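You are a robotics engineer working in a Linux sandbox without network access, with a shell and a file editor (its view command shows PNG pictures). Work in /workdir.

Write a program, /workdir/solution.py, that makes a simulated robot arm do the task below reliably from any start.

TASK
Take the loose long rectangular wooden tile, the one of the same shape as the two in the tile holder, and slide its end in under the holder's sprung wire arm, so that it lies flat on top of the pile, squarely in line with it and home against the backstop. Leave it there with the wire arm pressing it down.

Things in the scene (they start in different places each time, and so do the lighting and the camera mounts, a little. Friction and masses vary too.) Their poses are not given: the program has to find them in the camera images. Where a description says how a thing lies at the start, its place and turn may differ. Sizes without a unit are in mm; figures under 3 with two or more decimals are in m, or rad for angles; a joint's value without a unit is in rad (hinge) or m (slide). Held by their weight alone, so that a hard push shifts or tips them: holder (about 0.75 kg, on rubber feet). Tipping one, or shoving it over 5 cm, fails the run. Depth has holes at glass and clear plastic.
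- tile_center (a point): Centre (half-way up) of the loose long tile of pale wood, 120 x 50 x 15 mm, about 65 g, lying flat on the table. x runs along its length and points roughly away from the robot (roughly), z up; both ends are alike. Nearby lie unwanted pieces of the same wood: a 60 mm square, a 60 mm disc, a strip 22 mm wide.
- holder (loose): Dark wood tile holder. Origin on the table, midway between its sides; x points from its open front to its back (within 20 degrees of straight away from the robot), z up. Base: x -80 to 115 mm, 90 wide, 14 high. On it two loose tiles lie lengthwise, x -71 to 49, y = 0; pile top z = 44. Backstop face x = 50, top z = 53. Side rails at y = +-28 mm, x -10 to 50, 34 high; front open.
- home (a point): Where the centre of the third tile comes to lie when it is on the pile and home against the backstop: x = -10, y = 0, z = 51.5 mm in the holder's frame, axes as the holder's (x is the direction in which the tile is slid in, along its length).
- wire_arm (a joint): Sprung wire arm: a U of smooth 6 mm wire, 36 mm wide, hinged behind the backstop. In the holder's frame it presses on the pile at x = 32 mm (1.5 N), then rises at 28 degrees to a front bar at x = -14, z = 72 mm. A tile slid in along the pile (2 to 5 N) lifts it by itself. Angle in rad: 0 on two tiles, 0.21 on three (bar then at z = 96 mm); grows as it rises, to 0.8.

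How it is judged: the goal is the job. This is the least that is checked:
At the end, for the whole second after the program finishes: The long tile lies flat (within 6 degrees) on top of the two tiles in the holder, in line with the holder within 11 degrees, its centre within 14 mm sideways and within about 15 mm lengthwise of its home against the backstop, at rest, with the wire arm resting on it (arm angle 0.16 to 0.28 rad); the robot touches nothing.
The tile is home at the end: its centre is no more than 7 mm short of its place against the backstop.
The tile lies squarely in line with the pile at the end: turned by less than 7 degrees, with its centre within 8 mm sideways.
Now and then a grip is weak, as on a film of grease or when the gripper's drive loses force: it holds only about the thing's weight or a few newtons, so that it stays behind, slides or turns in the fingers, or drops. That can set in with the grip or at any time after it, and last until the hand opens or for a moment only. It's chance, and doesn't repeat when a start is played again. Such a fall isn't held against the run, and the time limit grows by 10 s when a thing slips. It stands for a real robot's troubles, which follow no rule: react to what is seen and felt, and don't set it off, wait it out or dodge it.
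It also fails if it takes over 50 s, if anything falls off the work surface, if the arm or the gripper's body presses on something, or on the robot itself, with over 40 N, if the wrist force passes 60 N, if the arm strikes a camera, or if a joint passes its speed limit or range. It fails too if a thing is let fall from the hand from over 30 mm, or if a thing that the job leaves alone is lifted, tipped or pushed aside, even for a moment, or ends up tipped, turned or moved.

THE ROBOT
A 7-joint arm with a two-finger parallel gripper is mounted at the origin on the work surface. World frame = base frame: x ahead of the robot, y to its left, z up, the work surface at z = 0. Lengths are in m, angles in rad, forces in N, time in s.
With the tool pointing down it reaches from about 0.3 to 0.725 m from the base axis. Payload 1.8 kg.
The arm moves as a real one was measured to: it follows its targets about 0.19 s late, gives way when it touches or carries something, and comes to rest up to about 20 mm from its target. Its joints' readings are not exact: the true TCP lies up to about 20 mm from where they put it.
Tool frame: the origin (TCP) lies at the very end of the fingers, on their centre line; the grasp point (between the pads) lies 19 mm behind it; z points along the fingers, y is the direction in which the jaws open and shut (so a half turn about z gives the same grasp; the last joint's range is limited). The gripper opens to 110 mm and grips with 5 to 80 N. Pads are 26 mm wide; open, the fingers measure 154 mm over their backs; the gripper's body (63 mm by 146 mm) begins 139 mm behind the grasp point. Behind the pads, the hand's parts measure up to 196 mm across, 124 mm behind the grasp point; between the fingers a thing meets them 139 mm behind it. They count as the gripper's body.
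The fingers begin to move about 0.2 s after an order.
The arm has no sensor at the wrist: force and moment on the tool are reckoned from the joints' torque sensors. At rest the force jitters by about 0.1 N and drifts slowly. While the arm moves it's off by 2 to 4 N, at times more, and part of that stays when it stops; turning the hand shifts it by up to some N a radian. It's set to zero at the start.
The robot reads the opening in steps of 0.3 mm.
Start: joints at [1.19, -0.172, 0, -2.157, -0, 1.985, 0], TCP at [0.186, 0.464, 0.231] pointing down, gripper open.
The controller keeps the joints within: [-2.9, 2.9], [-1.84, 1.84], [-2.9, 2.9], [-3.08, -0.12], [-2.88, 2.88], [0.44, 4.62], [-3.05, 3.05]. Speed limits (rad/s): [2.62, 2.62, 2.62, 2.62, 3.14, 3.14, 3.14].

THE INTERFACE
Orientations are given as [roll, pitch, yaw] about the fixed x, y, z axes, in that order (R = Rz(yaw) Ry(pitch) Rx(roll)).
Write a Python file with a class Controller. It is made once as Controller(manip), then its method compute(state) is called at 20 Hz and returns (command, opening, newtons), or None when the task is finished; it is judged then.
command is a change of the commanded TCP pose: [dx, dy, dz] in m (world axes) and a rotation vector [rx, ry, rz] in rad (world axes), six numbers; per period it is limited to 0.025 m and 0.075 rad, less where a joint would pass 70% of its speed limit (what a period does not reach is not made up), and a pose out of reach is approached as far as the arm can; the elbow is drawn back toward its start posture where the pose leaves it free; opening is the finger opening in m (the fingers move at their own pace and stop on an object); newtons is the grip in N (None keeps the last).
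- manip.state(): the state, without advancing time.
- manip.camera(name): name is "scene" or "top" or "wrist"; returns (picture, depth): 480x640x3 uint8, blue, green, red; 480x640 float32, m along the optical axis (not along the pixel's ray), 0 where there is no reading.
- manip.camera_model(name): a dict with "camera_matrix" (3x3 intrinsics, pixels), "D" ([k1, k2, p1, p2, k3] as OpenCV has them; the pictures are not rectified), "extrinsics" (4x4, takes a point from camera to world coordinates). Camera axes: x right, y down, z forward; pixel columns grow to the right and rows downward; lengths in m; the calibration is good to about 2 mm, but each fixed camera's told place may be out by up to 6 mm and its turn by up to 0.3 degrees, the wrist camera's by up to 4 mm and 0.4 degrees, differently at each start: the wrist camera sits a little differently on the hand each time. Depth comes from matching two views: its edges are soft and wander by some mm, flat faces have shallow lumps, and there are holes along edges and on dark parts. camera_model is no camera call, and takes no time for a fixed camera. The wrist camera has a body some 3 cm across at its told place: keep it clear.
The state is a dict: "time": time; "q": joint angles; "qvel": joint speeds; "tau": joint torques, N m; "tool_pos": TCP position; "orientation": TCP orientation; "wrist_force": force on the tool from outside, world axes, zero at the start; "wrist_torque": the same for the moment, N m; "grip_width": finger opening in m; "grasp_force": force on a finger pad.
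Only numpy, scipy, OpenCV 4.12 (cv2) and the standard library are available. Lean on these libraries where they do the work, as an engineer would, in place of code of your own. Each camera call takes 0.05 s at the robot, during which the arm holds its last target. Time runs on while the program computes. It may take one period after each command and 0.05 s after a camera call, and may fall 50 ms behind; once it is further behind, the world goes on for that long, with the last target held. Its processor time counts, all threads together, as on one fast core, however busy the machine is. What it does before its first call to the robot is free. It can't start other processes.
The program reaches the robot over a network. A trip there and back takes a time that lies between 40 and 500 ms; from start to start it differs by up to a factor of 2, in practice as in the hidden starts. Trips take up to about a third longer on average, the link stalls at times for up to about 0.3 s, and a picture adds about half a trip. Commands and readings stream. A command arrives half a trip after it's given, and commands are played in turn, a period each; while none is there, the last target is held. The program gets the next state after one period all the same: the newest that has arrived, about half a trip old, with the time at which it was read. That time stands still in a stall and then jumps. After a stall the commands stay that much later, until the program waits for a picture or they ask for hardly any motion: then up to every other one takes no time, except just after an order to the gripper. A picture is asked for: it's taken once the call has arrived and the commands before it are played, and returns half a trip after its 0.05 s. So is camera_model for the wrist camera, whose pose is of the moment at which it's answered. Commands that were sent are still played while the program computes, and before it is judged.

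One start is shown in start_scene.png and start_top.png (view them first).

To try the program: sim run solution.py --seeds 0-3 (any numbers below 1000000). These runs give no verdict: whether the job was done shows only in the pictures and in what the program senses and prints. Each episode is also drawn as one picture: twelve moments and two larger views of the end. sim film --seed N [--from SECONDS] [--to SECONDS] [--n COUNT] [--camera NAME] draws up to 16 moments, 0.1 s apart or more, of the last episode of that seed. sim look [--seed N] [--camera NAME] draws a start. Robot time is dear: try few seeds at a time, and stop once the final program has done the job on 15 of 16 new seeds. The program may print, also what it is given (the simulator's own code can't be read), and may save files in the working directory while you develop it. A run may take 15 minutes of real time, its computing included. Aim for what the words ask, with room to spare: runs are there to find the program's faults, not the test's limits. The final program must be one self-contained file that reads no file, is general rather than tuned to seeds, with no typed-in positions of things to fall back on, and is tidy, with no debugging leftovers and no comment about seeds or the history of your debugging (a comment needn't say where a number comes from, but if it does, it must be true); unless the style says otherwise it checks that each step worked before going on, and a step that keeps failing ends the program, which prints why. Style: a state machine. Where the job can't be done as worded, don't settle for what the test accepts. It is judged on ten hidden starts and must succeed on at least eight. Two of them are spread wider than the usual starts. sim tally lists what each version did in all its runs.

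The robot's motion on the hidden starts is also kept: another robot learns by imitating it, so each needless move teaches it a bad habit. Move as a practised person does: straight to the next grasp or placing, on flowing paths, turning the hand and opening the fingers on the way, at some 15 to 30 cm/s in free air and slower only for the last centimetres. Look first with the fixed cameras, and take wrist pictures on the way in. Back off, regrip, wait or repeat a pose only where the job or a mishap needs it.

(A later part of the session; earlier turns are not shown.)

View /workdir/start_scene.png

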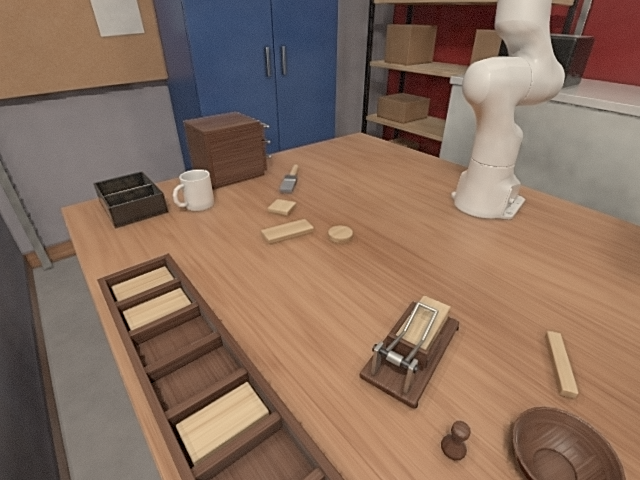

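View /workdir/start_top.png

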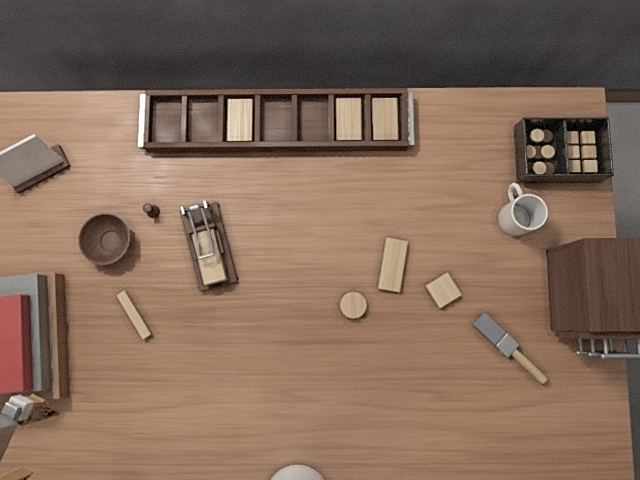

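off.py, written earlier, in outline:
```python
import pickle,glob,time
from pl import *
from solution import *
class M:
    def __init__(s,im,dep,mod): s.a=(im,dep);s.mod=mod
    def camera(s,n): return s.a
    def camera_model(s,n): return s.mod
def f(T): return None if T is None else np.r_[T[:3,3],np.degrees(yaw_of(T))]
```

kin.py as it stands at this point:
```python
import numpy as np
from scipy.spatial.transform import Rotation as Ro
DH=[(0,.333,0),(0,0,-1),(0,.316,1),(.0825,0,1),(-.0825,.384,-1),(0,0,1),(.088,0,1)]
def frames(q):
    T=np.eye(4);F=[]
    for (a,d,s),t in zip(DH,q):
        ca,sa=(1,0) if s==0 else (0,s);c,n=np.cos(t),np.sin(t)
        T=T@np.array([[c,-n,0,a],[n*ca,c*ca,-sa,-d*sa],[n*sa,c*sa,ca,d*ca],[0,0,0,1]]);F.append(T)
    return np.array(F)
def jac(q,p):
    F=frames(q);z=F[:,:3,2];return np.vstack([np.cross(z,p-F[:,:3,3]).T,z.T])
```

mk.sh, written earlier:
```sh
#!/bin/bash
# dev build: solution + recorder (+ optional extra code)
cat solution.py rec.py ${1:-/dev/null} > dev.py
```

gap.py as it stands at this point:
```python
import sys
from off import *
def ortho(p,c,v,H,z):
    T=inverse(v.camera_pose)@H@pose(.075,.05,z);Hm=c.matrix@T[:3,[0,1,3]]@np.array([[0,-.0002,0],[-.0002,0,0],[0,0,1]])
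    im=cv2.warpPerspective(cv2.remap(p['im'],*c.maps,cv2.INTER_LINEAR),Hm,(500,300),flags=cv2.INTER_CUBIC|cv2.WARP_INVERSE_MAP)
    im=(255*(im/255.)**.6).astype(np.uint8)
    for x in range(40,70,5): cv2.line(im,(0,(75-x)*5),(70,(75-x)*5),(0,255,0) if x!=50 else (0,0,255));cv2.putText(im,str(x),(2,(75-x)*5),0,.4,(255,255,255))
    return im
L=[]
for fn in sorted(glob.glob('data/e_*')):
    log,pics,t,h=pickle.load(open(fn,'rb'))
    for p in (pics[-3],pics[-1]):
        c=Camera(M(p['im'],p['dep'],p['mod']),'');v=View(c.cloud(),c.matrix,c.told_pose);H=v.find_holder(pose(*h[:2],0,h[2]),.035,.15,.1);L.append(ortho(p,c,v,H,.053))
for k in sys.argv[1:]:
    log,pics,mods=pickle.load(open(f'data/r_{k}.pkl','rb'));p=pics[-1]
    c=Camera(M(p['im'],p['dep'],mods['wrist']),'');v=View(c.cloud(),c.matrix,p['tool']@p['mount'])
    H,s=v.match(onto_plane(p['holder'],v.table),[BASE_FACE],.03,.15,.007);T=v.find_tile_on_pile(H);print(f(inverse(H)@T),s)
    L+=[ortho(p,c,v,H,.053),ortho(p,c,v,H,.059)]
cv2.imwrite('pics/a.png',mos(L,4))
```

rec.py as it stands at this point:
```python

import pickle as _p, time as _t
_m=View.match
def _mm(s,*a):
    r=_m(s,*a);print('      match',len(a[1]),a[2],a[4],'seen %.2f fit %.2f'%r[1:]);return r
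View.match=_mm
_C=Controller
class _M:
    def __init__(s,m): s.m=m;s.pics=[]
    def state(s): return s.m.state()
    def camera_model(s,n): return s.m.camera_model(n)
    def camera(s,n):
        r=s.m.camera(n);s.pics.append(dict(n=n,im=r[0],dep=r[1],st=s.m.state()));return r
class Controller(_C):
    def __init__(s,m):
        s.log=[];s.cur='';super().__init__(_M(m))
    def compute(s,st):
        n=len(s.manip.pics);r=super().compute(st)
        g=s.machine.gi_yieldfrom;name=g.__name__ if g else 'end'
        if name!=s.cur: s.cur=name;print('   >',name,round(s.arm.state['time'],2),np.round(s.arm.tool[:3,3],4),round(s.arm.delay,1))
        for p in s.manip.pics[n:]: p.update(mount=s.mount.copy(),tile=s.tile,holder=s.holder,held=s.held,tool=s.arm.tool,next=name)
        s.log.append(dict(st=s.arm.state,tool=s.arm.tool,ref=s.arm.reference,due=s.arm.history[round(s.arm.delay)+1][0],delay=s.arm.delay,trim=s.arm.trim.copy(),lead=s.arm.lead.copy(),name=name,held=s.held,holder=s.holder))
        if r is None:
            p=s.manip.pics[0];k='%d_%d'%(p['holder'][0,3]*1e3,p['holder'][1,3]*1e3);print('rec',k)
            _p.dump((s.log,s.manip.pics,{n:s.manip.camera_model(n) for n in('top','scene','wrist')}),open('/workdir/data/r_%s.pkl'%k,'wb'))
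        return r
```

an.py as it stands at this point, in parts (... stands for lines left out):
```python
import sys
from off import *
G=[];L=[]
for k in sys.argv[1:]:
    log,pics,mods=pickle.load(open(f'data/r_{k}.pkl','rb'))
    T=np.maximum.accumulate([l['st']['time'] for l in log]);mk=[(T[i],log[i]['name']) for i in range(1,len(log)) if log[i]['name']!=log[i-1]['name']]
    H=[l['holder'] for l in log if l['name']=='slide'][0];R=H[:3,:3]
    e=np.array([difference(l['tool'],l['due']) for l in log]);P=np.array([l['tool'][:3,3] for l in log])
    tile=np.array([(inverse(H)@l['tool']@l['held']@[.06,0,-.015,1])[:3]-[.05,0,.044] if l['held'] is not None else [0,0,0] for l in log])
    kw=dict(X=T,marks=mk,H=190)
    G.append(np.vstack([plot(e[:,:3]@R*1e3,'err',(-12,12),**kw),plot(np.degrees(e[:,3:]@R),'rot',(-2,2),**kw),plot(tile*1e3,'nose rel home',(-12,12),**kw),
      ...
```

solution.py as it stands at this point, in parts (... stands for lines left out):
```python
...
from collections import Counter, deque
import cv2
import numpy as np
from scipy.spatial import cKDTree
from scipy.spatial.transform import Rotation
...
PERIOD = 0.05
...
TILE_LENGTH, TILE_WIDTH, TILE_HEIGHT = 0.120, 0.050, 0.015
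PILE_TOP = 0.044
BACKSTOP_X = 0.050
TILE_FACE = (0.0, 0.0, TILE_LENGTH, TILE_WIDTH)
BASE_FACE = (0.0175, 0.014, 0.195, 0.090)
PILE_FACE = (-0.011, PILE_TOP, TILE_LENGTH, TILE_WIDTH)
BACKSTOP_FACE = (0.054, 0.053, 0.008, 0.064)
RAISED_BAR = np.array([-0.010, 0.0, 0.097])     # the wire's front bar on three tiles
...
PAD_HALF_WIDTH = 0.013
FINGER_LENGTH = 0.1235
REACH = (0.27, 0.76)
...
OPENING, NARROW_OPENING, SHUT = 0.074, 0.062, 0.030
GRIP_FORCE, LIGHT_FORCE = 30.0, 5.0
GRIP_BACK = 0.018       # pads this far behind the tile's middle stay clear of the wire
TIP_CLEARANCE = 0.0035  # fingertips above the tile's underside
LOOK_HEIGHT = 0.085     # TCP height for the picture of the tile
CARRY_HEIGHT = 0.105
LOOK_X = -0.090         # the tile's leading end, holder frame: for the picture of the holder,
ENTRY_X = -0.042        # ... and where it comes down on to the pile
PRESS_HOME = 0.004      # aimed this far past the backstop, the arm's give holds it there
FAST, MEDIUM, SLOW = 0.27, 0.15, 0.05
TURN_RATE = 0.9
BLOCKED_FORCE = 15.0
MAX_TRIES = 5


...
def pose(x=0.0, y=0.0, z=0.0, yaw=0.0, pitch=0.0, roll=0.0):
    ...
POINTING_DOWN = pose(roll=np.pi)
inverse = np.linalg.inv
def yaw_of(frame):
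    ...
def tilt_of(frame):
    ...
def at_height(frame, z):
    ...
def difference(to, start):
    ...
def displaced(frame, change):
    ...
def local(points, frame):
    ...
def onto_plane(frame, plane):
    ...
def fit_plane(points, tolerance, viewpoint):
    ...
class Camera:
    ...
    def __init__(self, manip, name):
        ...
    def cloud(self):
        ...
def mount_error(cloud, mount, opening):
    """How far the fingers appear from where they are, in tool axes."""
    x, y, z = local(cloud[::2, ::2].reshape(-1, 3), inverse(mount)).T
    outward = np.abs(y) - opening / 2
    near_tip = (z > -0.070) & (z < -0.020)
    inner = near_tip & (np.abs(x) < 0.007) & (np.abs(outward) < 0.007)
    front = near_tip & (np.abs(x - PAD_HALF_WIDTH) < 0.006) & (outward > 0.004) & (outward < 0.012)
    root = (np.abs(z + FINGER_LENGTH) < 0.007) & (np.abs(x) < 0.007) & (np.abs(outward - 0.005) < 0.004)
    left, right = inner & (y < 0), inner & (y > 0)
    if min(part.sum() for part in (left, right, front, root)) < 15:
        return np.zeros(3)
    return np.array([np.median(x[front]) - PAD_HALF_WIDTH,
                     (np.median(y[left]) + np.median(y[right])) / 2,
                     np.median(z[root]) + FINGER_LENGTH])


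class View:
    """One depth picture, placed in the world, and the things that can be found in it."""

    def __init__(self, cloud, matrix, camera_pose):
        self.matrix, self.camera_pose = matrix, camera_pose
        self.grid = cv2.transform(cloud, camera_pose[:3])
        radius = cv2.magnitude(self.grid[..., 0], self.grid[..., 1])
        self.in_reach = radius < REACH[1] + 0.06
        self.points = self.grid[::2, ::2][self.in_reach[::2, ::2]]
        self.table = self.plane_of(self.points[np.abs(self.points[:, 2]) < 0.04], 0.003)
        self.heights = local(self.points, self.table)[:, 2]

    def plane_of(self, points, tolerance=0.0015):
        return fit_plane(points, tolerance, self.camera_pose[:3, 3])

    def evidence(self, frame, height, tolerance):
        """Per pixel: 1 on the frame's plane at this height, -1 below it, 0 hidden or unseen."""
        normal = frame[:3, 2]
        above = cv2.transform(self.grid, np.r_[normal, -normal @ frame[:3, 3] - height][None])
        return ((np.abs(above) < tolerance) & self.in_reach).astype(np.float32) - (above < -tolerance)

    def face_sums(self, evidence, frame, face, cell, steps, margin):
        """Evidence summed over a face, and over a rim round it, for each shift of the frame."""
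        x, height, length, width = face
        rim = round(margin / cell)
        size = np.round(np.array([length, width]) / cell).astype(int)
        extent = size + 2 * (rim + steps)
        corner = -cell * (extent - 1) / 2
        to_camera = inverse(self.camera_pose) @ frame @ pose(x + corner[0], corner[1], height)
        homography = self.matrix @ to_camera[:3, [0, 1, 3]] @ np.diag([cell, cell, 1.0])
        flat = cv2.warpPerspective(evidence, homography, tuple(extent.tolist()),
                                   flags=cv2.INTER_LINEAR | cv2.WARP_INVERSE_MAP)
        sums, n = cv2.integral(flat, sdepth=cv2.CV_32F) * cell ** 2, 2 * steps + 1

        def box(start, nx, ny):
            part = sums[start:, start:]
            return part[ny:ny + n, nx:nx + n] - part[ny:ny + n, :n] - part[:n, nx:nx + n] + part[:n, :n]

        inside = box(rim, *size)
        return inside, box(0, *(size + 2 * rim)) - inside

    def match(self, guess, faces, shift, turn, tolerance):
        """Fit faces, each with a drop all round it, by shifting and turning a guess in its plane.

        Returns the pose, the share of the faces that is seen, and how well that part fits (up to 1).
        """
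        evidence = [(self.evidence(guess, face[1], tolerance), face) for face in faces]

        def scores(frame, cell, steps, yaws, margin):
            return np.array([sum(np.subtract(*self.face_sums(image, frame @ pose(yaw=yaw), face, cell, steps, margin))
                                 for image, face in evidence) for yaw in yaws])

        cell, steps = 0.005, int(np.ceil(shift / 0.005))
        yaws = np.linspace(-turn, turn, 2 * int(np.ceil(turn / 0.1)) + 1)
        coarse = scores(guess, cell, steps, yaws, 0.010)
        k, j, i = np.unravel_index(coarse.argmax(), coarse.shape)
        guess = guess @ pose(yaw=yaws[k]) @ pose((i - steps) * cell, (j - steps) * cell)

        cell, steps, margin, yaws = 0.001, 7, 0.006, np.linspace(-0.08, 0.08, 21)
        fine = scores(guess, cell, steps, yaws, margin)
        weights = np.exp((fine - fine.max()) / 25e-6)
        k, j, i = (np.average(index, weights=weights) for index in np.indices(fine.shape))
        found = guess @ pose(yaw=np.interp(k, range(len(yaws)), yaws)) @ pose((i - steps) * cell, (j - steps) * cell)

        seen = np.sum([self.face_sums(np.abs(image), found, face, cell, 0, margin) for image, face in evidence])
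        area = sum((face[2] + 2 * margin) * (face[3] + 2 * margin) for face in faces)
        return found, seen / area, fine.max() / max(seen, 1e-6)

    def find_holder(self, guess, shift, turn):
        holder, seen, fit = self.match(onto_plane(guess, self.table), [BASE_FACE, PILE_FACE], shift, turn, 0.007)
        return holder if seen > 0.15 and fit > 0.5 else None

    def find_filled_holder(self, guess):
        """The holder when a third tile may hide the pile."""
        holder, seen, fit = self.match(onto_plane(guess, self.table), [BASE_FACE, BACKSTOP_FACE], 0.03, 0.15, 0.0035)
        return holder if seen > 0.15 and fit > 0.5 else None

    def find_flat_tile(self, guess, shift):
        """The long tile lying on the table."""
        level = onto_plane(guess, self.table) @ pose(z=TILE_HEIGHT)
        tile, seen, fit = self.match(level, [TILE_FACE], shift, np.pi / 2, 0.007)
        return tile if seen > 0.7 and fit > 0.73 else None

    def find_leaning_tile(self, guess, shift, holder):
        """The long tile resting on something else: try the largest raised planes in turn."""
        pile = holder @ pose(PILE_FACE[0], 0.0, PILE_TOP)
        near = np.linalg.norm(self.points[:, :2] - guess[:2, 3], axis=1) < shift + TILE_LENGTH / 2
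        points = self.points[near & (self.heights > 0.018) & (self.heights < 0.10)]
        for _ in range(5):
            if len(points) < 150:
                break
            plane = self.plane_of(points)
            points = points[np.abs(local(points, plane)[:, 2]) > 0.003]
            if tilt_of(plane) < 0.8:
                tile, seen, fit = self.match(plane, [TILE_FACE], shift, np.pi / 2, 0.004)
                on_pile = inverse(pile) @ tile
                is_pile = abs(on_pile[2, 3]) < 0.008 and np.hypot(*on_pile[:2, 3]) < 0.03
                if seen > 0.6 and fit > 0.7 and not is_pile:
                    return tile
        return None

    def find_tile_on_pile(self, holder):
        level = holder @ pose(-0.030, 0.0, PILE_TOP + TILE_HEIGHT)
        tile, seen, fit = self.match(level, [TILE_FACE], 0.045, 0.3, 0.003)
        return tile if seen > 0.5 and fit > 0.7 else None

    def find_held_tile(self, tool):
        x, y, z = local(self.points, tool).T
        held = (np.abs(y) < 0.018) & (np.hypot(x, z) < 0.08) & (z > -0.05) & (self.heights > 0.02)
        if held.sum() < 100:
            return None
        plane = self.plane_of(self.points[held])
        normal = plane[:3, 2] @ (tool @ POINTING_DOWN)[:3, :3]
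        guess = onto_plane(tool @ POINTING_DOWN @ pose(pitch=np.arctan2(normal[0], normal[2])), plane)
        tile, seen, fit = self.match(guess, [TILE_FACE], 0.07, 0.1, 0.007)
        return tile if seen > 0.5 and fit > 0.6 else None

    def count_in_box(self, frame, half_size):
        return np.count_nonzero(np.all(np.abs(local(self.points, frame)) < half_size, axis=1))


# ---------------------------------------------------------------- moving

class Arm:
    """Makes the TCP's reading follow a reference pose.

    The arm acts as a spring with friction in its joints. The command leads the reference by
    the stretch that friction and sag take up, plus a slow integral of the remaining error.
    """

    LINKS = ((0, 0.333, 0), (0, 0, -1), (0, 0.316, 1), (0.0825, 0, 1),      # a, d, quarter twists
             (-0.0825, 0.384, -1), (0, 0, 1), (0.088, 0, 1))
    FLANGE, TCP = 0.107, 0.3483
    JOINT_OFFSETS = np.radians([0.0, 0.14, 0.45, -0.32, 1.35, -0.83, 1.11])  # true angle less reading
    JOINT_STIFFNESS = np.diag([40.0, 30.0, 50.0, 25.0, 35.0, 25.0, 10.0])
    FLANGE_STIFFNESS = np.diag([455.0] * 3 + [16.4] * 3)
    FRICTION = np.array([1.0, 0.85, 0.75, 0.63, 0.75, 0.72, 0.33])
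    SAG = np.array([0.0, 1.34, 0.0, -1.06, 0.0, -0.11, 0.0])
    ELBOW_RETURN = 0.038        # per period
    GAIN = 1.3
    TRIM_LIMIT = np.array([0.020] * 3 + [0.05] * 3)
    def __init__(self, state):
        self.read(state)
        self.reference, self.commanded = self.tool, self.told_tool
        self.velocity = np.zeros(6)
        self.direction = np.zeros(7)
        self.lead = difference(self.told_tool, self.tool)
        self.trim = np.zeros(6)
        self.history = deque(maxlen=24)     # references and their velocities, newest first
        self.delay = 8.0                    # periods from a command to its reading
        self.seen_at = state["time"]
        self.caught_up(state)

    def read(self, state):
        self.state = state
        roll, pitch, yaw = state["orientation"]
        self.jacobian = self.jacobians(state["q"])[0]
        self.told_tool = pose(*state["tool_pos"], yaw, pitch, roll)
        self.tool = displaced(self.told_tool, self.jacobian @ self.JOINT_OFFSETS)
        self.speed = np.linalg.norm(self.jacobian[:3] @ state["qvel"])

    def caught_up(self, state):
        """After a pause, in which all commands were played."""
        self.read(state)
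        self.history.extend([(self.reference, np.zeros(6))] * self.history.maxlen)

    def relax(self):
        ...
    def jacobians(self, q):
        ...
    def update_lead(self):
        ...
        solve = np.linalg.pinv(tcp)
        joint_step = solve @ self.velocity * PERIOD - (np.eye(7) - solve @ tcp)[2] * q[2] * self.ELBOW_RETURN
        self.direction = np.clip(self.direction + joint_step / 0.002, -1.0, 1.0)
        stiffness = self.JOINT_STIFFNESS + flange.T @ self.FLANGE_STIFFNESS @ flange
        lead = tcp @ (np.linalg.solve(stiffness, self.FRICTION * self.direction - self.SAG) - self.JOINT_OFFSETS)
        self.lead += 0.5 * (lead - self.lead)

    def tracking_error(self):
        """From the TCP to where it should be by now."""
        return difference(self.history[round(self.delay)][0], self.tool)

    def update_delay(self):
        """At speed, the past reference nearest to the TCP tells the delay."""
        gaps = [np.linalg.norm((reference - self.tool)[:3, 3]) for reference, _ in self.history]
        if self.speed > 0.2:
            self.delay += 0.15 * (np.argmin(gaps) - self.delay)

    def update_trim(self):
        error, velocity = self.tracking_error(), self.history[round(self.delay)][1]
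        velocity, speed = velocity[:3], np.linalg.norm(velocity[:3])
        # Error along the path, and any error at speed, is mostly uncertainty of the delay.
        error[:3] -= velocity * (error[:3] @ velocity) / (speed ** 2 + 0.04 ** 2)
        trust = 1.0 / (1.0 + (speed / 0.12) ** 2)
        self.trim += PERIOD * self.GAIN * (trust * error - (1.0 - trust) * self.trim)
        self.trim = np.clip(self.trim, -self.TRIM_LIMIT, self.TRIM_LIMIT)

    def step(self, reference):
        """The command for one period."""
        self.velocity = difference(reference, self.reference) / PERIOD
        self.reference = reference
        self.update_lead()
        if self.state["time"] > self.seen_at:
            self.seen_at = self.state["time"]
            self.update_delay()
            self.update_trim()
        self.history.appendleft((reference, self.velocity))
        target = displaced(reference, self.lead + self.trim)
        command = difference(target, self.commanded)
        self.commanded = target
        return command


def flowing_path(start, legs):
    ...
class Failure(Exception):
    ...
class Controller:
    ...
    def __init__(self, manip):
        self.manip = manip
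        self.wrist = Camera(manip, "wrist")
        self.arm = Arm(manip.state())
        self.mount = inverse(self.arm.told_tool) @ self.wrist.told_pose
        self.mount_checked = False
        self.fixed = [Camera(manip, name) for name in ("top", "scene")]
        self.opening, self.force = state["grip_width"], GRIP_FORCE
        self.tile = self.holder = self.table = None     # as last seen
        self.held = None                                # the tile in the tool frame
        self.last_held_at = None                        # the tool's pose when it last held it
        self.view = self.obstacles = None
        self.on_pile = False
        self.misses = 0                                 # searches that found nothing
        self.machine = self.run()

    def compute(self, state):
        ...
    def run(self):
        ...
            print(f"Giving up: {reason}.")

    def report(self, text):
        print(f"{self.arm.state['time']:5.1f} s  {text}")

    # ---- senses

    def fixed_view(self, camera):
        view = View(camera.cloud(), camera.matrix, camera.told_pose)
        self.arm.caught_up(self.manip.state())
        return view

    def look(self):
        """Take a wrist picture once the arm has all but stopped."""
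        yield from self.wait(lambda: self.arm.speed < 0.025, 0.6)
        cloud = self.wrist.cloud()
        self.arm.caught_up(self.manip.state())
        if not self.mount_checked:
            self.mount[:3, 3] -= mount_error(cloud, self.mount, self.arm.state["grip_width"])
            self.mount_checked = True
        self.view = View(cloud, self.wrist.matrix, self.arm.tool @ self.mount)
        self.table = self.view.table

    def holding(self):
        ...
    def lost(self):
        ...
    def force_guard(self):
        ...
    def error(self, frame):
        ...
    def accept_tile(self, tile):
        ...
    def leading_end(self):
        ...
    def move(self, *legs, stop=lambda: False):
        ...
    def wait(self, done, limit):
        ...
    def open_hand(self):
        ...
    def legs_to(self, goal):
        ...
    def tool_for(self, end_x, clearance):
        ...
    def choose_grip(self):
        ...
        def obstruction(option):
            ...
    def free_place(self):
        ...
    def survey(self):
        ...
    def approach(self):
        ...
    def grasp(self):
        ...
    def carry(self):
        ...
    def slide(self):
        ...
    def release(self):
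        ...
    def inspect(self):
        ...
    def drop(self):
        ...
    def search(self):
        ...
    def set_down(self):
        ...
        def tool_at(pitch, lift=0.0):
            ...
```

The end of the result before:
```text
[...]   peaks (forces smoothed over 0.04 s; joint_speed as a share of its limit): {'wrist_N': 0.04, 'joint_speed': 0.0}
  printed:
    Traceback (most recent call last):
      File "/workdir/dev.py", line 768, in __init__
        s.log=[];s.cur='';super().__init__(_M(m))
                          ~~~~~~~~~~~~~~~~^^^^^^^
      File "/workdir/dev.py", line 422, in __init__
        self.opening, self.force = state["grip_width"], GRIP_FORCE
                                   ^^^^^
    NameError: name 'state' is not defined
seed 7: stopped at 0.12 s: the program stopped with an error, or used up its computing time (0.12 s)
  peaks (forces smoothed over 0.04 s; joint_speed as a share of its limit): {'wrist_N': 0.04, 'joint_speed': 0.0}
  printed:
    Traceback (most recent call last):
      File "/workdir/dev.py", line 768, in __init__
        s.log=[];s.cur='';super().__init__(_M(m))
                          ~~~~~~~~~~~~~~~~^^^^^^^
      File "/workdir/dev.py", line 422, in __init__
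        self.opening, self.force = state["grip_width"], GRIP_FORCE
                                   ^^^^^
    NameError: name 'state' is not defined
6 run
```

```bash
cd /workdir; sed -i 's/self.opening, self.force = state\["grip_width"\], GRIP_FORCE/self.opening, self.force = self.arm.state["grip_width"], GRIP_FORCE/' solution.py; ./mk.sh; sim run dev.py --seeds 2 | tee /tmp/o; grep -q Traceback /tmp/o || sim run dev.py --seeds 3-7
```

```text
seed 2: ran (16.07 s, 0.06 s of it while the program computed)
  peaks (forces smoothed over 0.04 s; joint_speed as a share of its limit): {'wrist_N': 7.15, 'joint_speed': 0.29}
  printed:
          match 2 0.6 0.007 seen 0.54 fit 0.68
          match 1 0.6 0.007 seen 1.00 fit 0.82
       > approach 0.23 [0.173  0.4602 0.2246] 8.0
          match 1 0.05 0.007 seen 1.00 fit 0.96
       > grasp 4.74 [ 0.5235 -0.3512  0.0826] 6.7
       > carry 6.39 [ 0.5201 -0.3566  0.0033] 6.7
          match 1 0.07 0.007 seen 0.90 fit 0.95
          match 2 0.035 0.007 seen 0.37 fit 0.94
       > slide 9.31 [0.3754 0.0573 0.0974] 5.5
       > release 12.56 [0.5086 0.0143 0.0475] 5.5
       > inspect 13.95 [0.4933 0.0229 0.1005] 5.5
          match 2 0.03 0.0035 seen 0.41 fit 0.86
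          match 1 0.045 0.003 seen 0.81 fit 0.90
     14.6 s  tile -1.7 mm short, -3.9 mm aside, turned 1.1 deg, wire on it
     14.6 s  done
       > end 14.62 [0.4634 0.0282 0.1256] 5.5
    rec 541_11
seed 2 drawn, picture: /workdir/pics/film_17_2.png
1 run
seed 3: ran (16.68 s, 0.07 s of it while the program computed)
  peaks (forces smoothed over 0.04 s; joint_speed as a share of its limit): {'wrist_N': 4.45, 'joint_speed': 0.31}
  printed:
          match 2 0.6 0.007 seen 0.57 fit 0.73
          match 1 0.6 0.007 seen 1.00 fit 0.85
       > approach 0.38 [0.173  0.4602 0.2246] 8.0
          match 1 0.05 0.007 seen 1.00 fit 0.95
       > grasp 4.78 [ 0.539  -0.2395  0.0834] 8.2
       > carry 6.62 [ 0.5401 -0.235   0.0026] 8.2
          match 1 0.07 0.007 seen 0.89 fit 0.94
          match 2 0.035 0.007 seen 0.34 fit 0.93
       > slide 9.48 [0.3907 0.0708 0.0978] 7.8
       > release 12.82 [0.5352 0.0862 0.047 ] 7.8
       > inspect 14.28 [0.5242 0.0868 0.0937] 7.8
          match 2 0.03 0.0035 seen 0.43 fit 0.84
          match 1 0.045 0.003 seen 0.83 fit 0.88
     15.1 s  tile 1.0 mm short, -2.0 mm aside, turned -0.9 deg, wire on it
     15.1 s  done
       > end 15.14 [0.4886 0.083  0.1254] 7.8
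    rec 564_85
seed 4: ran (16.86 s, 0.1 s of it while the program computed)
  peaks (forces smoothed over 0.04 s; joint_speed as a share of its limit): {'wrist_N': 4.8, 'joint_speed': 0.29}
  printed:
          match 2 0.6 0.007 seen 0.54 fit 0.65
          match 1 0.6 0.007 seen 1.00 fit 0.80
       > approach 0.27 [0.173  0.4602 0.2246] 8.0
          match 1 0.05 0.007 seen 1.00 fit 0.94
       > grasp 5.04 [ 0.4329 -0.3687  0.0833] 7.0
       > carry 6.63 [ 0.4411 -0.3737  0.0018] 7.0
          match 1 0.07 0.007 seen 0.89 fit 0.95
          match 2 0.035 0.007 seen 0.34 fit 0.92
       > slide 9.97 [0.4587 0.1556 0.0948] 6.0
       > release 13.28 [0.6019 0.115  0.0464] 6.0
       > inspect 14.62 [0.5817 0.1275 0.1068] 6.0
          match 2 0.03 0.0035 seen 0.42 fit 0.86
          match 1 0.045 0.003 seen 0.83 fit 0.89
     15.4 s  tile -1.5 mm short, -2.8 mm aside, turned 1.2 deg, wire on it
     15.4 s  done
       > end 15.39 [0.5567 0.1265 0.1241] 6.0
    rec 621_107
seed 5: ran (15.57 s, 0.07 s of it while the program computed)
  peaks (forces smoothed over 0.04 s; joint_speed as a share of its limit): {'wrist_N': 4.05, 'joint_speed': 0.33}
  printed:
          match 2 0.6 0.007 seen 0.54 fit 0.74
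          match 1 0.6 0.007 seen 1.00 fit 0.84
       > approach 0.42 [0.173  0.4601 0.2246] 8.0
          match 1 0.05 0.007 seen 1.00 fit 0.95
       > grasp 4.53 [ 0.5684 -0.1734  0.0835] 6.9
       > carry 6.18 [ 0.5729 -0.1729  0.0042] 6.9
          match 1 0.07 0.007 seen 0.91 fit 0.94
          match 2 0.035 0.007 seen 0.34 fit 0.93
       > slide 8.77 [0.4749 0.1585 0.0959] 6.1
       > release 12.02 [0.6201 0.1396 0.0491] 6.1
       > inspect 13.37 [0.5989 0.1478 0.1091] 6.1
          match 2 0.03 0.0035 seen 0.43 fit 0.82
          match 1 0.045 0.003 seen 0.84 fit 0.87
     14.1 s  tile 2.0 mm short, -3.9 mm aside, turned 0.6 deg, wire on it
     14.1 s  done
       > end 14.12 [0.5724 0.1473 0.1251] 6.1
    rec 644_138
seed 6: ran (16.32 s, 0.07 s of it while the program computed)
  peaks (forces smoothed over 0.04 s; joint_speed as a share of its limit): {'wrist_N': 5.81, 'joint_speed': 0.25}
  printed:
          match 2 0.6 0.007 seen 0.57 fit 0.70
          match 1 0.6 0.007 seen 1.00 fit 0.83
       > approach 0.28 [0.173  0.4602 0.2246] 8.0
          match 1 0.05 0.007 seen 1.00 fit 0.96
       > grasp 4.58 [ 0.5371 -0.1967  0.0837] 10.0
       > carry 6.58 [ 0.5383 -0.1952  0.005 ] 10.0
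          match 1 0.07 0.007 seen 0.90 fit 0.93
          match 2 0.035 0.007 seen 0.34 fit 0.93
       > slide 9.03 [0.4366 0.107  0.0953] 5.3
       > release 12.44 [0.5869 0.0958 0.0497] 5.3
       > inspect 13.89 [0.5749 0.0992 0.0954] 5.3
          match 2 0.03 0.0035 seen 0.43 fit 0.86
          match 1 0.045 0.003 seen 0.82 fit 0.87
     14.9 s  tile -2.2 mm short, -2.2 mm aside, turned 0.0 deg, wire on it
     14.9 s  done
       > end 14.86 [0.5378 0.0986 0.1246] 5.3
    rec 605_92
seed 7: ran (15.65 s, 0.07 s of it while the program computed)
  peaks (forces smoothed over 0.04 s; joint_speed as a share of its limit): {'wrist_N': 4.1, 'joint_speed': 0.21}
  printed:
          match 2 0.6 0.007 seen 0.55 fit 0.71
          match 1 0.6 0.007 seen 1.00 fit 0.78
       > approach 0.27 [0.173  0.4602 0.2246] 8.0
          match 1 0.05 0.007 seen 1.00 fit 0.95
       > grasp 3.98 [ 0.4682 -0.0783  0.0836] 9.0
       > carry 5.73 [ 0.4703 -0.0752  0.0055] 9.0
          match 1 0.07 0.007 seen 0.90 fit 0.93
          match 2 0.035 0.007 seen 0.34 fit 0.93
       > slide 8.4 [0.4296 0.2749 0.0939] 6.0
       > release 11.65 [0.5745 0.2464 0.0504] 6.0
       > inspect 13.2 [0.5688 0.2497 0.0817] 6.0
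          match 2 0.03 0.0035 seen 0.43 fit 0.85
          match 1 0.045 0.003 seen 0.82 fit 0.89
     14.2 s  tile -1.7 mm short, -2.3 mm aside, turned -0.2 deg, wire on it
     14.2 s  done
       > end 14.19 [0.5267 0.2533 0.1255] 6.0
    rec 594_240
seed 3 drawn, picture: /workdir/pics/film_22_3.png
seed 4 drawn, picture: /workdir/pics/film_22_4.png
seed 5 drawn, picture: /workdir/pics/film_22_5.png
seed 6 drawn, picture: /workdir/pics/film_22_6.png
seed 7 drawn, picture: /workdir/pics/film_22_7.png
5 run
```

```bash
cd /workdir; K="541_11 564_85 621_107 644_138 605_92 594_240"; sed -i 's/H,s=v.match(onto_plane(p\[.holder.\],v.table),\[BASE_FACE\],.03,.15,.007)/H=v.find_filled_holder(p["holder"]);s=0/; s/L+=\[ortho(p,c,v,H,.053),ortho(p,c,v,H,.059)\]/L+=[ortho(p,c,v,H,.056)]/; s/for fn in sorted(glob.glob(.data\/e_\*.)):/for fn in []:/' gap.py; python3 gap.py 528_63 540_314 $K; cp pics/a.png pics/g.png; python3 an.py $K; python3 an.py 644_138 605_92 >/dev/null
```

View /workdir/pics/g.png

View /workdir/pics/a.png

```text
[-0.0088 -0.0037  0.059  -1.2983] 0
[-0.01   -0.0027  0.059  -0.0936] 0
[-0.0083 -0.0039  0.059   1.0272] 0
[-0.0109 -0.002   0.059  -0.8441] 0
[-0.0085 -0.0028  0.059   1.2328] 0
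[-0.0119 -0.0039  0.059   0.5332] 0
[-0.0079 -0.0022  0.059   0.0445] 0
[-0.0084 -0.0023  0.059  -0.1554] 0
held [ 17.5615   0.0169 -11.5479] [-0.1646 -0.0319 -0.1794] 0.36972064
holder moved [-0.001   0.0019 -0.0004 -0.1465]
held [ 18.3272  -0.209  -12.2424] [-0.1647 -0.1326 -0.0902] 0.34149975
holder moved [ 0.0019  0.002  -0.0001  0.4825]
held [ 18.689   -0.001  -13.0724] [-0.1428 -0.1056  0.5891] 0.3421874
holder moved [0.0005 0.002  0.0004 0.1392]
held [ 18.3811   0.011  -11.0036] [-0.1638 -0.1998  0.157 ] 0.33587837
holder moved [ 0.0039  0.0022 -0.0002 -0.3372]
held [18.1031 -0.1109 -9.9723] [-0.1728 -0.0169  0.3138] 0.3373905
holder moved [0.0002 0.0024 0.0001 0.2544]
held [17.8936  0.1861 -9.1747] [-0.0756 -0.1586 -0.2172] 0.34142038
holder moved [ 0.0001  0.0018  0.0003 -0.1674]
```

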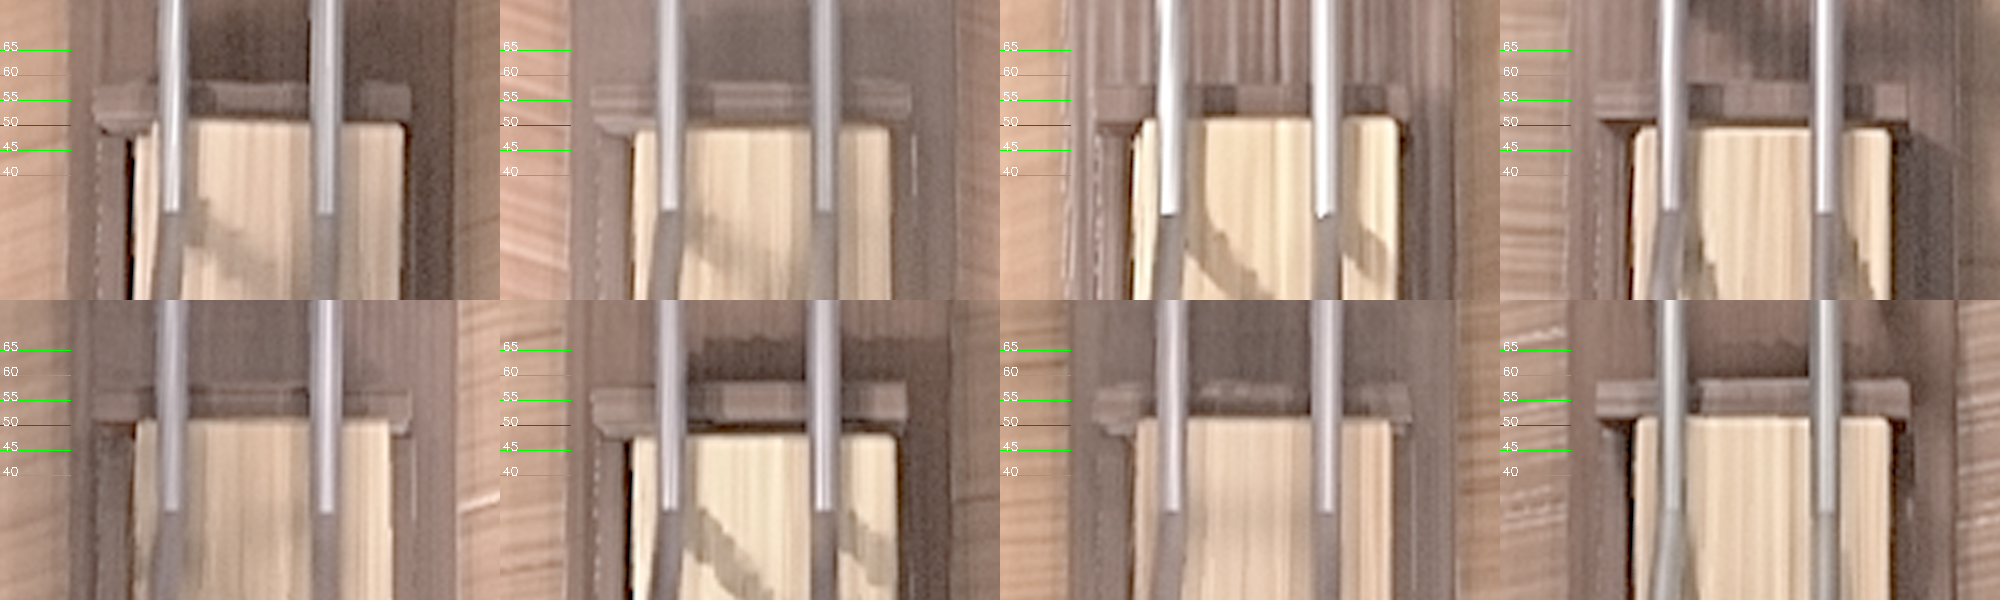

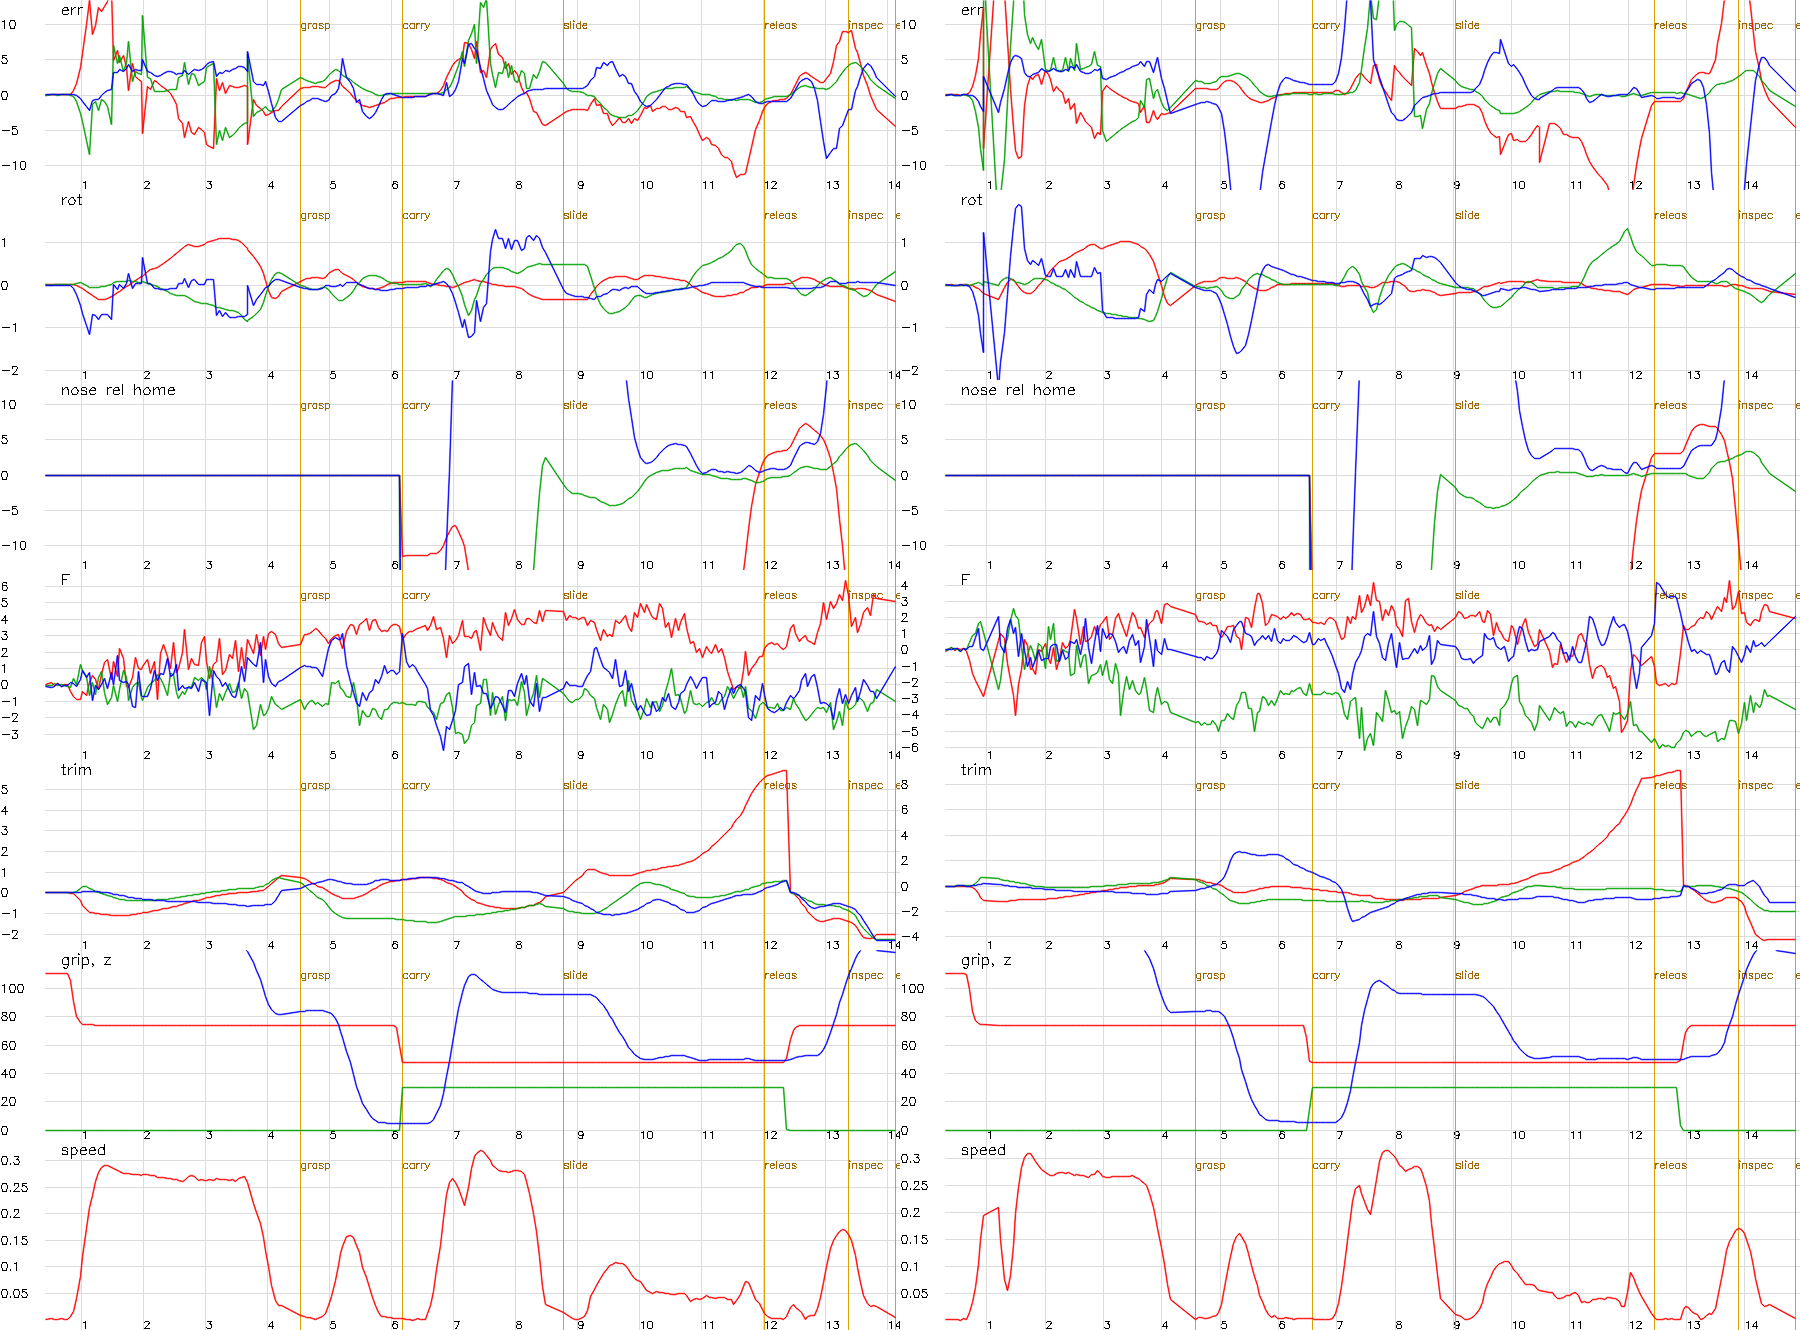

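```bash
cd /workdir; cat > cal2.py <<'E'
from off import *
from kin import frames
from scipy.optimize import least_squares
X=pose(z=.3483)
obs=[];tops={}
fs=sorted(glob.glob('data/r_*'))
for k,fn in enumerate(fs):
    log,pics,mods=pickle.load(open(fn,'rb'))
    ts=np.array([l['st']['time'] for l in log]);du=[]
    tops[k]=(pics[0]['tile'],pics[0]['holder'])
    for p in pics[1:]:
        if p['n']!='wrist':continue
        du.append(round(p['st']['time']-ts[ts<p['st']['time']][-1],2))
        c=Camera(M(p['im'],p['dep'],mods['wrist']),'');tool=p['tool'];v=View(c.cloud(),c.matrix,tool@p['mount'])
        T={'grasp':lambda:p['tile'],'slide':lambda:v.find_holder(p['holder'],.02,.1),'end':lambda:v.find_filled_holder(p['holder'])}[p['next']]()
        obs.append((k,p['next'],p['st']['q'],inverse(tool)@onto_plane(tool,v.table),inverse(tool)@T,p['st']['qvel']))
    I=[i for i,l in enumerate(log) if l['name']=='grasp' and .02<l['tool'][2,3]<.065]
    I2=[i for i,l in enumerate(log) if l['name']=='slide'][12:30]
    b=lambda I:np.mean([np.argmin([np.linalg.norm((log[i-1-d]['ref']-log[i]['tool'])[:3,3]) for d in range(12)]) for i in I])
    print(fn,du,round(pics[0]['st']['time'],2),b(I),b(I2))
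n=len(fs)
def res(x,show=False):
    r=[x[:7]*10,x[8:]*200];G={}
    for k,tag,q,tab,T,qd in obs:
        tool=frames(q+x[:7]-qd*x[7])[-1]@X@displaced(np.eye(4),np.r_[0,0,0,x[8+3*k:11+3*k]])
        A=tool@tab;r.append([A[2,3]*5e2,A[0,2]*500,A[1,2]*500]);G[k,tag]=tool@T
        if show:print(tag,np.array(r[-1]),end=' ')
        if tag=='end':
            d=f(inverse(G[k,'slide'])@G[k,'end']);r.append([d[1]*2e3,d[3]*1.5,d[0]*1e2])
            e=[f(inverse(tops[k][0])@G[k,'grasp']),f(inverse(tops[k][1])@G[k,'end'])]
            r+=[a[[0,1,3]]*[200,200,.8] for a in e]
            if show:print('\n   ',d*[1e3,1e3,1e3,1],*[a[[0,1,3]]*[1e3,1e3,1] for a in e])
    return np.concatenate(r)
r=least_squares(res,np.zeros(8+3*n));print(np.degrees(r.x[:7]),r.x[7],np.degrees(r.x[8:]).reshape(-1,3));res(r.x,True)
E
python3 cal2.py
```

```text
data/r_528_63.pkl [np.float64(0.37), np.float64(0.36), np.float64(0.35)] 0.4 8.0 7.444444444444445
data/r_540_314.pkl [np.float64(0.33), np.float64(0.28), np.float64(0.3)] 0.31 7.0 7.0
data/r_541_11.pkl [np.float64(0.25), np.float64(0.27), np.float64(0.32)] 0.23 6.666666666666667 7.666666666666667
data/r_564_85.pkl [np.float64(0.38), np.float64(0.41), np.float64(0.43)] 0.38 8.5 7.888888888888889
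data/r_594_240.pkl [np.float64(0.4), np.float64(0.27), np.float64(0.49)] 0.27 7.0 6.166666666666667
data/r_605_92.pkl [np.float64(0.42), np.float64(0.25), np.float64(0.43)] 0.28 6.571428571428571 6.888888888888889
data/r_621_107.pkl [np.float64(0.47), np.float64(0.28), np.float64(0.28)] 0.27 7.0 6.944444444444445
data/r_644_138.pkl [np.float64(0.3), np.float64(0.28), np.float64(0.29)] 0.42 7.0 7.0
[-0.056  -0.0958  0.4755 -0.6243  1.2044 -0.6179  0.1621] 0.04700605046550441 [[-0.2798  0.0572  0.1649]
 [-0.0209  0.0357 -0.1541]
 [ 0.2255 -0.0338 -0.1257]
 [-0.1106  0.0921 -0.0537]
 [ 0.0568  0.1383  0.0948]
 [-0.0859  0.0663 -0.0862]
 [-0.0593  0.0343  0.141 ]
 [ 0.0634 -0.0752  0.0194]]
grasp [ 0.5189 -0.5322 -0.5979] slide [-0.1113 -0.1089 -0.0998] end [0.0454 0.4449 0.2304] 
    [-1.0079 -0.4144  0.2399  0.8024] [-3.3249 -2.4641 -2.0943] [-3.8862 -3.3077  0.662 ]
grasp [ 0.0302 -0.1007 -0.4233] slide [-0.2939 -0.0472  0.3386] end [-0.1665  0.237  -0.0327] 
    [ 2.8564 -0.0858  0.2415 -0.4341] [ 8.2308 -3.2231 -2.373 ] [  5.0779 -12.1391  -0.59  ]
grasp [ 0.0635 -0.228   0.083 ] slide [-0.8785  0.0873  0.0813] end [-0.8651  0.0243  0.1361] 
    [-0.6477  0.3467  0.0484 -0.1382] [-4.0142 -1.813   1.8793] [-7.895  -3.047  -0.4953]
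grasp [0.1116 0.1215 0.1195] slide [-0.4783 -0.0134 -0.1526] end [-0.4683  0.0061  0.0459] 
    [ 2.3142 -0.0795  0.0075  0.4041] [ 5.0584  4.4163 -1.5591] [-1.0021  4.6197 -0.8204]
grasp [0.0317 0.226  0.2047] slide [-0.0423 -0.0905 -0.0349] end [ 0.1006  0.1179 -0.072 ] 
    [ 1.2605 -0.0511  0.2384 -0.2795] [ 1.362   4.3481 -0.3813] [4.9659 3.3814 1.2747]
grasp [ 0.1663  0.1209 -0.1831] slide [-0.2281  0.0045  0.097 ] end [-0.1505  0.0748  0.0089] 
    [ 0.7792 -0.0736  0.1435  0.1537] [ 1.5115  1.867  -2.793 ] [ 6.4831  4.197  -0.0172]
grasp [-0.1582  0.2643 -0.4346] slide [-0.1995 -0.071   0.3519] end [ 0.0113 -0.154  -0.0702] 
    [1.2705 0.0053 0.3854 0.1544] [9.0283 1.5722 1.9794] [5.8692 4.3172 0.394 ]
grasp [0.5631 0.1118 0.2378] slide [ 0.3103 -0.2987 -0.0704] end [0.3347 0.0672 0.0296] 
    [ 4.3038  0.0055 -0.0635 -0.3892] [5.4122 0.4778 2.5485] [ 5.5636  0.5216 -2.1668]
```

```bash
cd /workdir; cat > ed.py <<'E'
class Ed:
    def __init__(s,f): s.f=f;s.s=open(f).read()
    def rep(s,a,b):
        assert s.s.count(a)==1,(a,s.s.count(a));s.s=s.s.replace(a,b);s.w()
    def between(s,a,b,new):
        i=s.s.index(a);j=s.s.index(b,i);s.s=s.s[:i]+new+s.s[j:];s.w()
    def w(s): open(s.f,'w').write(s.s)
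E
python3 - <<'E'
from ed import Ed
e=Ed('solution.py');rep=e.rep
rep("[0.0, 0.14, 0.45, -0.32, 1.35, -0.83, 1.11]","[0.0, -0.10, 0.48, -0.62, 1.20, -0.62, 0.16]")
rep("PRESS_HOME = 0.004","PRESS_HOME = 0.006")
e.between("    def tracking_error","        velocity, speed =",'''    def update_trim(self):
        due, velocity = self.history[self.delay]
        error = difference(due, self.tool)
''')
rep("            self.update_delay()\n","")
rep("self.delay = 8.0                    # periods","self.delay = 16                     # periods")
rep("        self.caught_up(state)\n","        self.history.extend([(self.reference, self.velocity)] * self.history.maxlen)\n")
e.between("    def caught_up","        self.history.extend([(self.reference, np",'''    def caught_up(self, state, picture_time):
        """After a picture: all commands have been played, and the quickest call tells the delay."""
        self.read(state)
        self.delay = min(self.delay, round((self.LAG + picture_time / 1.5) / PERIOD))
''')
rep("    GAIN = 1.3\n","    LAG = 0.16                  # of the arm behind its commands, without the link's share\n    GAIN = 1.3\n")
e.between("    def fixed_view","        if not self.mount_checked",'''    def picture(self, camera):
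        asked = self.manip.state()["time"]
        cloud = camera.cloud()
        state = self.manip.state()
        self.arm.caught_up(state, state["time"] - asked)
        return cloud

    def fixed_view(self, camera):
        return View(self.picture(camera), camera.matrix, camera.told_pose)

    def look(self):
        """Take a wrist picture once the arm has all but stopped."""
        yield from self.wait(lambda: self.arm.speed < 0.04, 0.6)
        cloud = self.picture(self.wrist)
''')
e=Ed('rec.py')
e.rep("s.cur='';super()","s.cur='';s.s0=m.camera('scene');super()")
e.rep("            _p.dump((s.log","            _p.dump((s.s0,s.manip.m.camera('scene'),s.manip.camera_model('scene')),open('/workdir/data/c_%s.pkl'%k,'wb'))\n            _p.dump((s.log")
e.rep("View.match=_mm\n","")
E
cat > mv.py <<'E'
import sys
from off import *
L=[]
for k in sys.argv[1:]:
    a,b,m=pickle.load(open(f'data/c_{k}.pkl','rb'));H=pickle.load(open(f'data/r_{k}.pkl','rb'))[1][0]['holder']
    T=inverse(m['extrinsics'])@at_height(H,0)@pose(.14,.07,.014);Hm=m['camera_matrix']@T[:3,[0,1,3]]@np.array([[0,-.0005,0],[-.0005,0,0],[0,0,1]])
    o=[cv2.warpPerspective(cv2.undistort(x[0],m['camera_matrix'],m['D']),Hm,(280,480),flags=cv2.INTER_CUBIC|cv2.WARP_INVERSE_MAP) for x in(a,b)]
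    g=[cv2.cvtColor(x,cv2.COLOR_BGR2GRAY) for x in o];L+=[o[1],np.dstack([g[0],g[0],g[1]])]
cv2.imwrite('pics/g.png',mos(L,6))
E
rm data/r_*; ./mk.sh; sim run dev.py --seeds 3,5,8 | grep -v drawn | tee /tmp/o;  K=$(awk '/rec /{print $2}' /tmp/o); python3 mv.py $K; python3 an.py $K
```

View /workdir/pics/g.png

```text
seed 3: ran (16.92 s, 0.07 s of it while the program computed)
  peaks (forces smoothed over 0.04 s; joint_speed as a share of its limit): {'wrist_N': 4.56, 'joint_speed': 0.32}
  printed:
       > approach 0.68 [0.1733 0.4595 0.2246] 7
       > grasp 4.98 [ 0.5391 -0.2389  0.083 ] 7
       > carry 6.78 [ 0.5402 -0.2346  0.0024] 7
       > slide 9.53 [0.3892 0.0756 0.0976] 7
       > release 12.85 [0.5383 0.0883 0.0466] 7
       > inspect 14.32 [0.5256 0.0885 0.0919] 7
     15.1 s  tile -2.0 mm short, -0.2 mm aside, turned -0.5 deg, wire on it
     15.1 s  done
       > end 15.08 [0.4877 0.0844 0.1259] 7
    rec 563_85
seed 5: ran (15.76 s, 0.07 s of it while the program computed)
  peaks (forces smoothed over 0.04 s; joint_speed as a share of its limit): {'wrist_N': 4.08, 'joint_speed': 0.33}
  printed:
       > approach 0.62 [0.1733 0.4595 0.2246] 6
       > grasp 4.69 [ 0.569  -0.1752  0.0828] 6
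       > carry 6.34 [ 0.5735 -0.1725  0.0041] 6
       > slide 8.93 [0.4752 0.1673 0.0963] 6
       > release 12.19 [0.6237 0.1415 0.049 ] 6
       > inspect 13.53 [0.6005 0.1505 0.109 ] 6
     14.1 s  tile -2.2 mm short, -1.9 mm aside, turned -0.1 deg, wire on it
     14.1 s  done
       > end 14.06 [0.5738 0.1508 0.1272] 6
    rec 643_139
seed 8: ran (15.79 s, 0.07 s of it while the program computed)
  peaks (forces smoothed over 0.04 s; joint_speed as a share of its limit): {'wrist_N': 5.84, 'joint_speed': 0.24}
  printed:
       > approach 0.44 [0.1733 0.4595 0.2246] 6
       > grasp 4.33 [ 0.3987 -0.1464  0.0837] 6
       > carry 5.94 [ 0.4045 -0.1486  0.0039] 6
       > slide 8.44 [0.3997 0.1885 0.0944] 6
       > release 11.84 [0.5378 0.2187 0.049 ] 6
       > inspect 13.33 [0.5339 0.2197 0.085 ] 6
     14.2 s  tile -2.3 mm short, -1.9 mm aside, turned 0.2 deg, wire on it
     14.2 s  done
       > end 14.17 [0.4902 0.2083 0.1263] 6
    rec 562_224
3 run
held [ 17.8024  -0.2307 -13.0306] [-0.244  -0.1681  0.731 ] 0.33782265
holder moved [ 0.0014  0.0002 -0.0004  0.1939]
held [ 17.0697   0.0749 -11.885 ] [-0.196  -0.2011 -0.2469] 0.3335651
holder moved [-0.0001  0.001  -0.0016  0.0018]
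held [ 16.3668  -0.3985 -11.4574] [ 0.0558  0.0938 -0.3001] 0.3625237
holder moved [-0.0019  0.0016 -0.     -0.0633]
```

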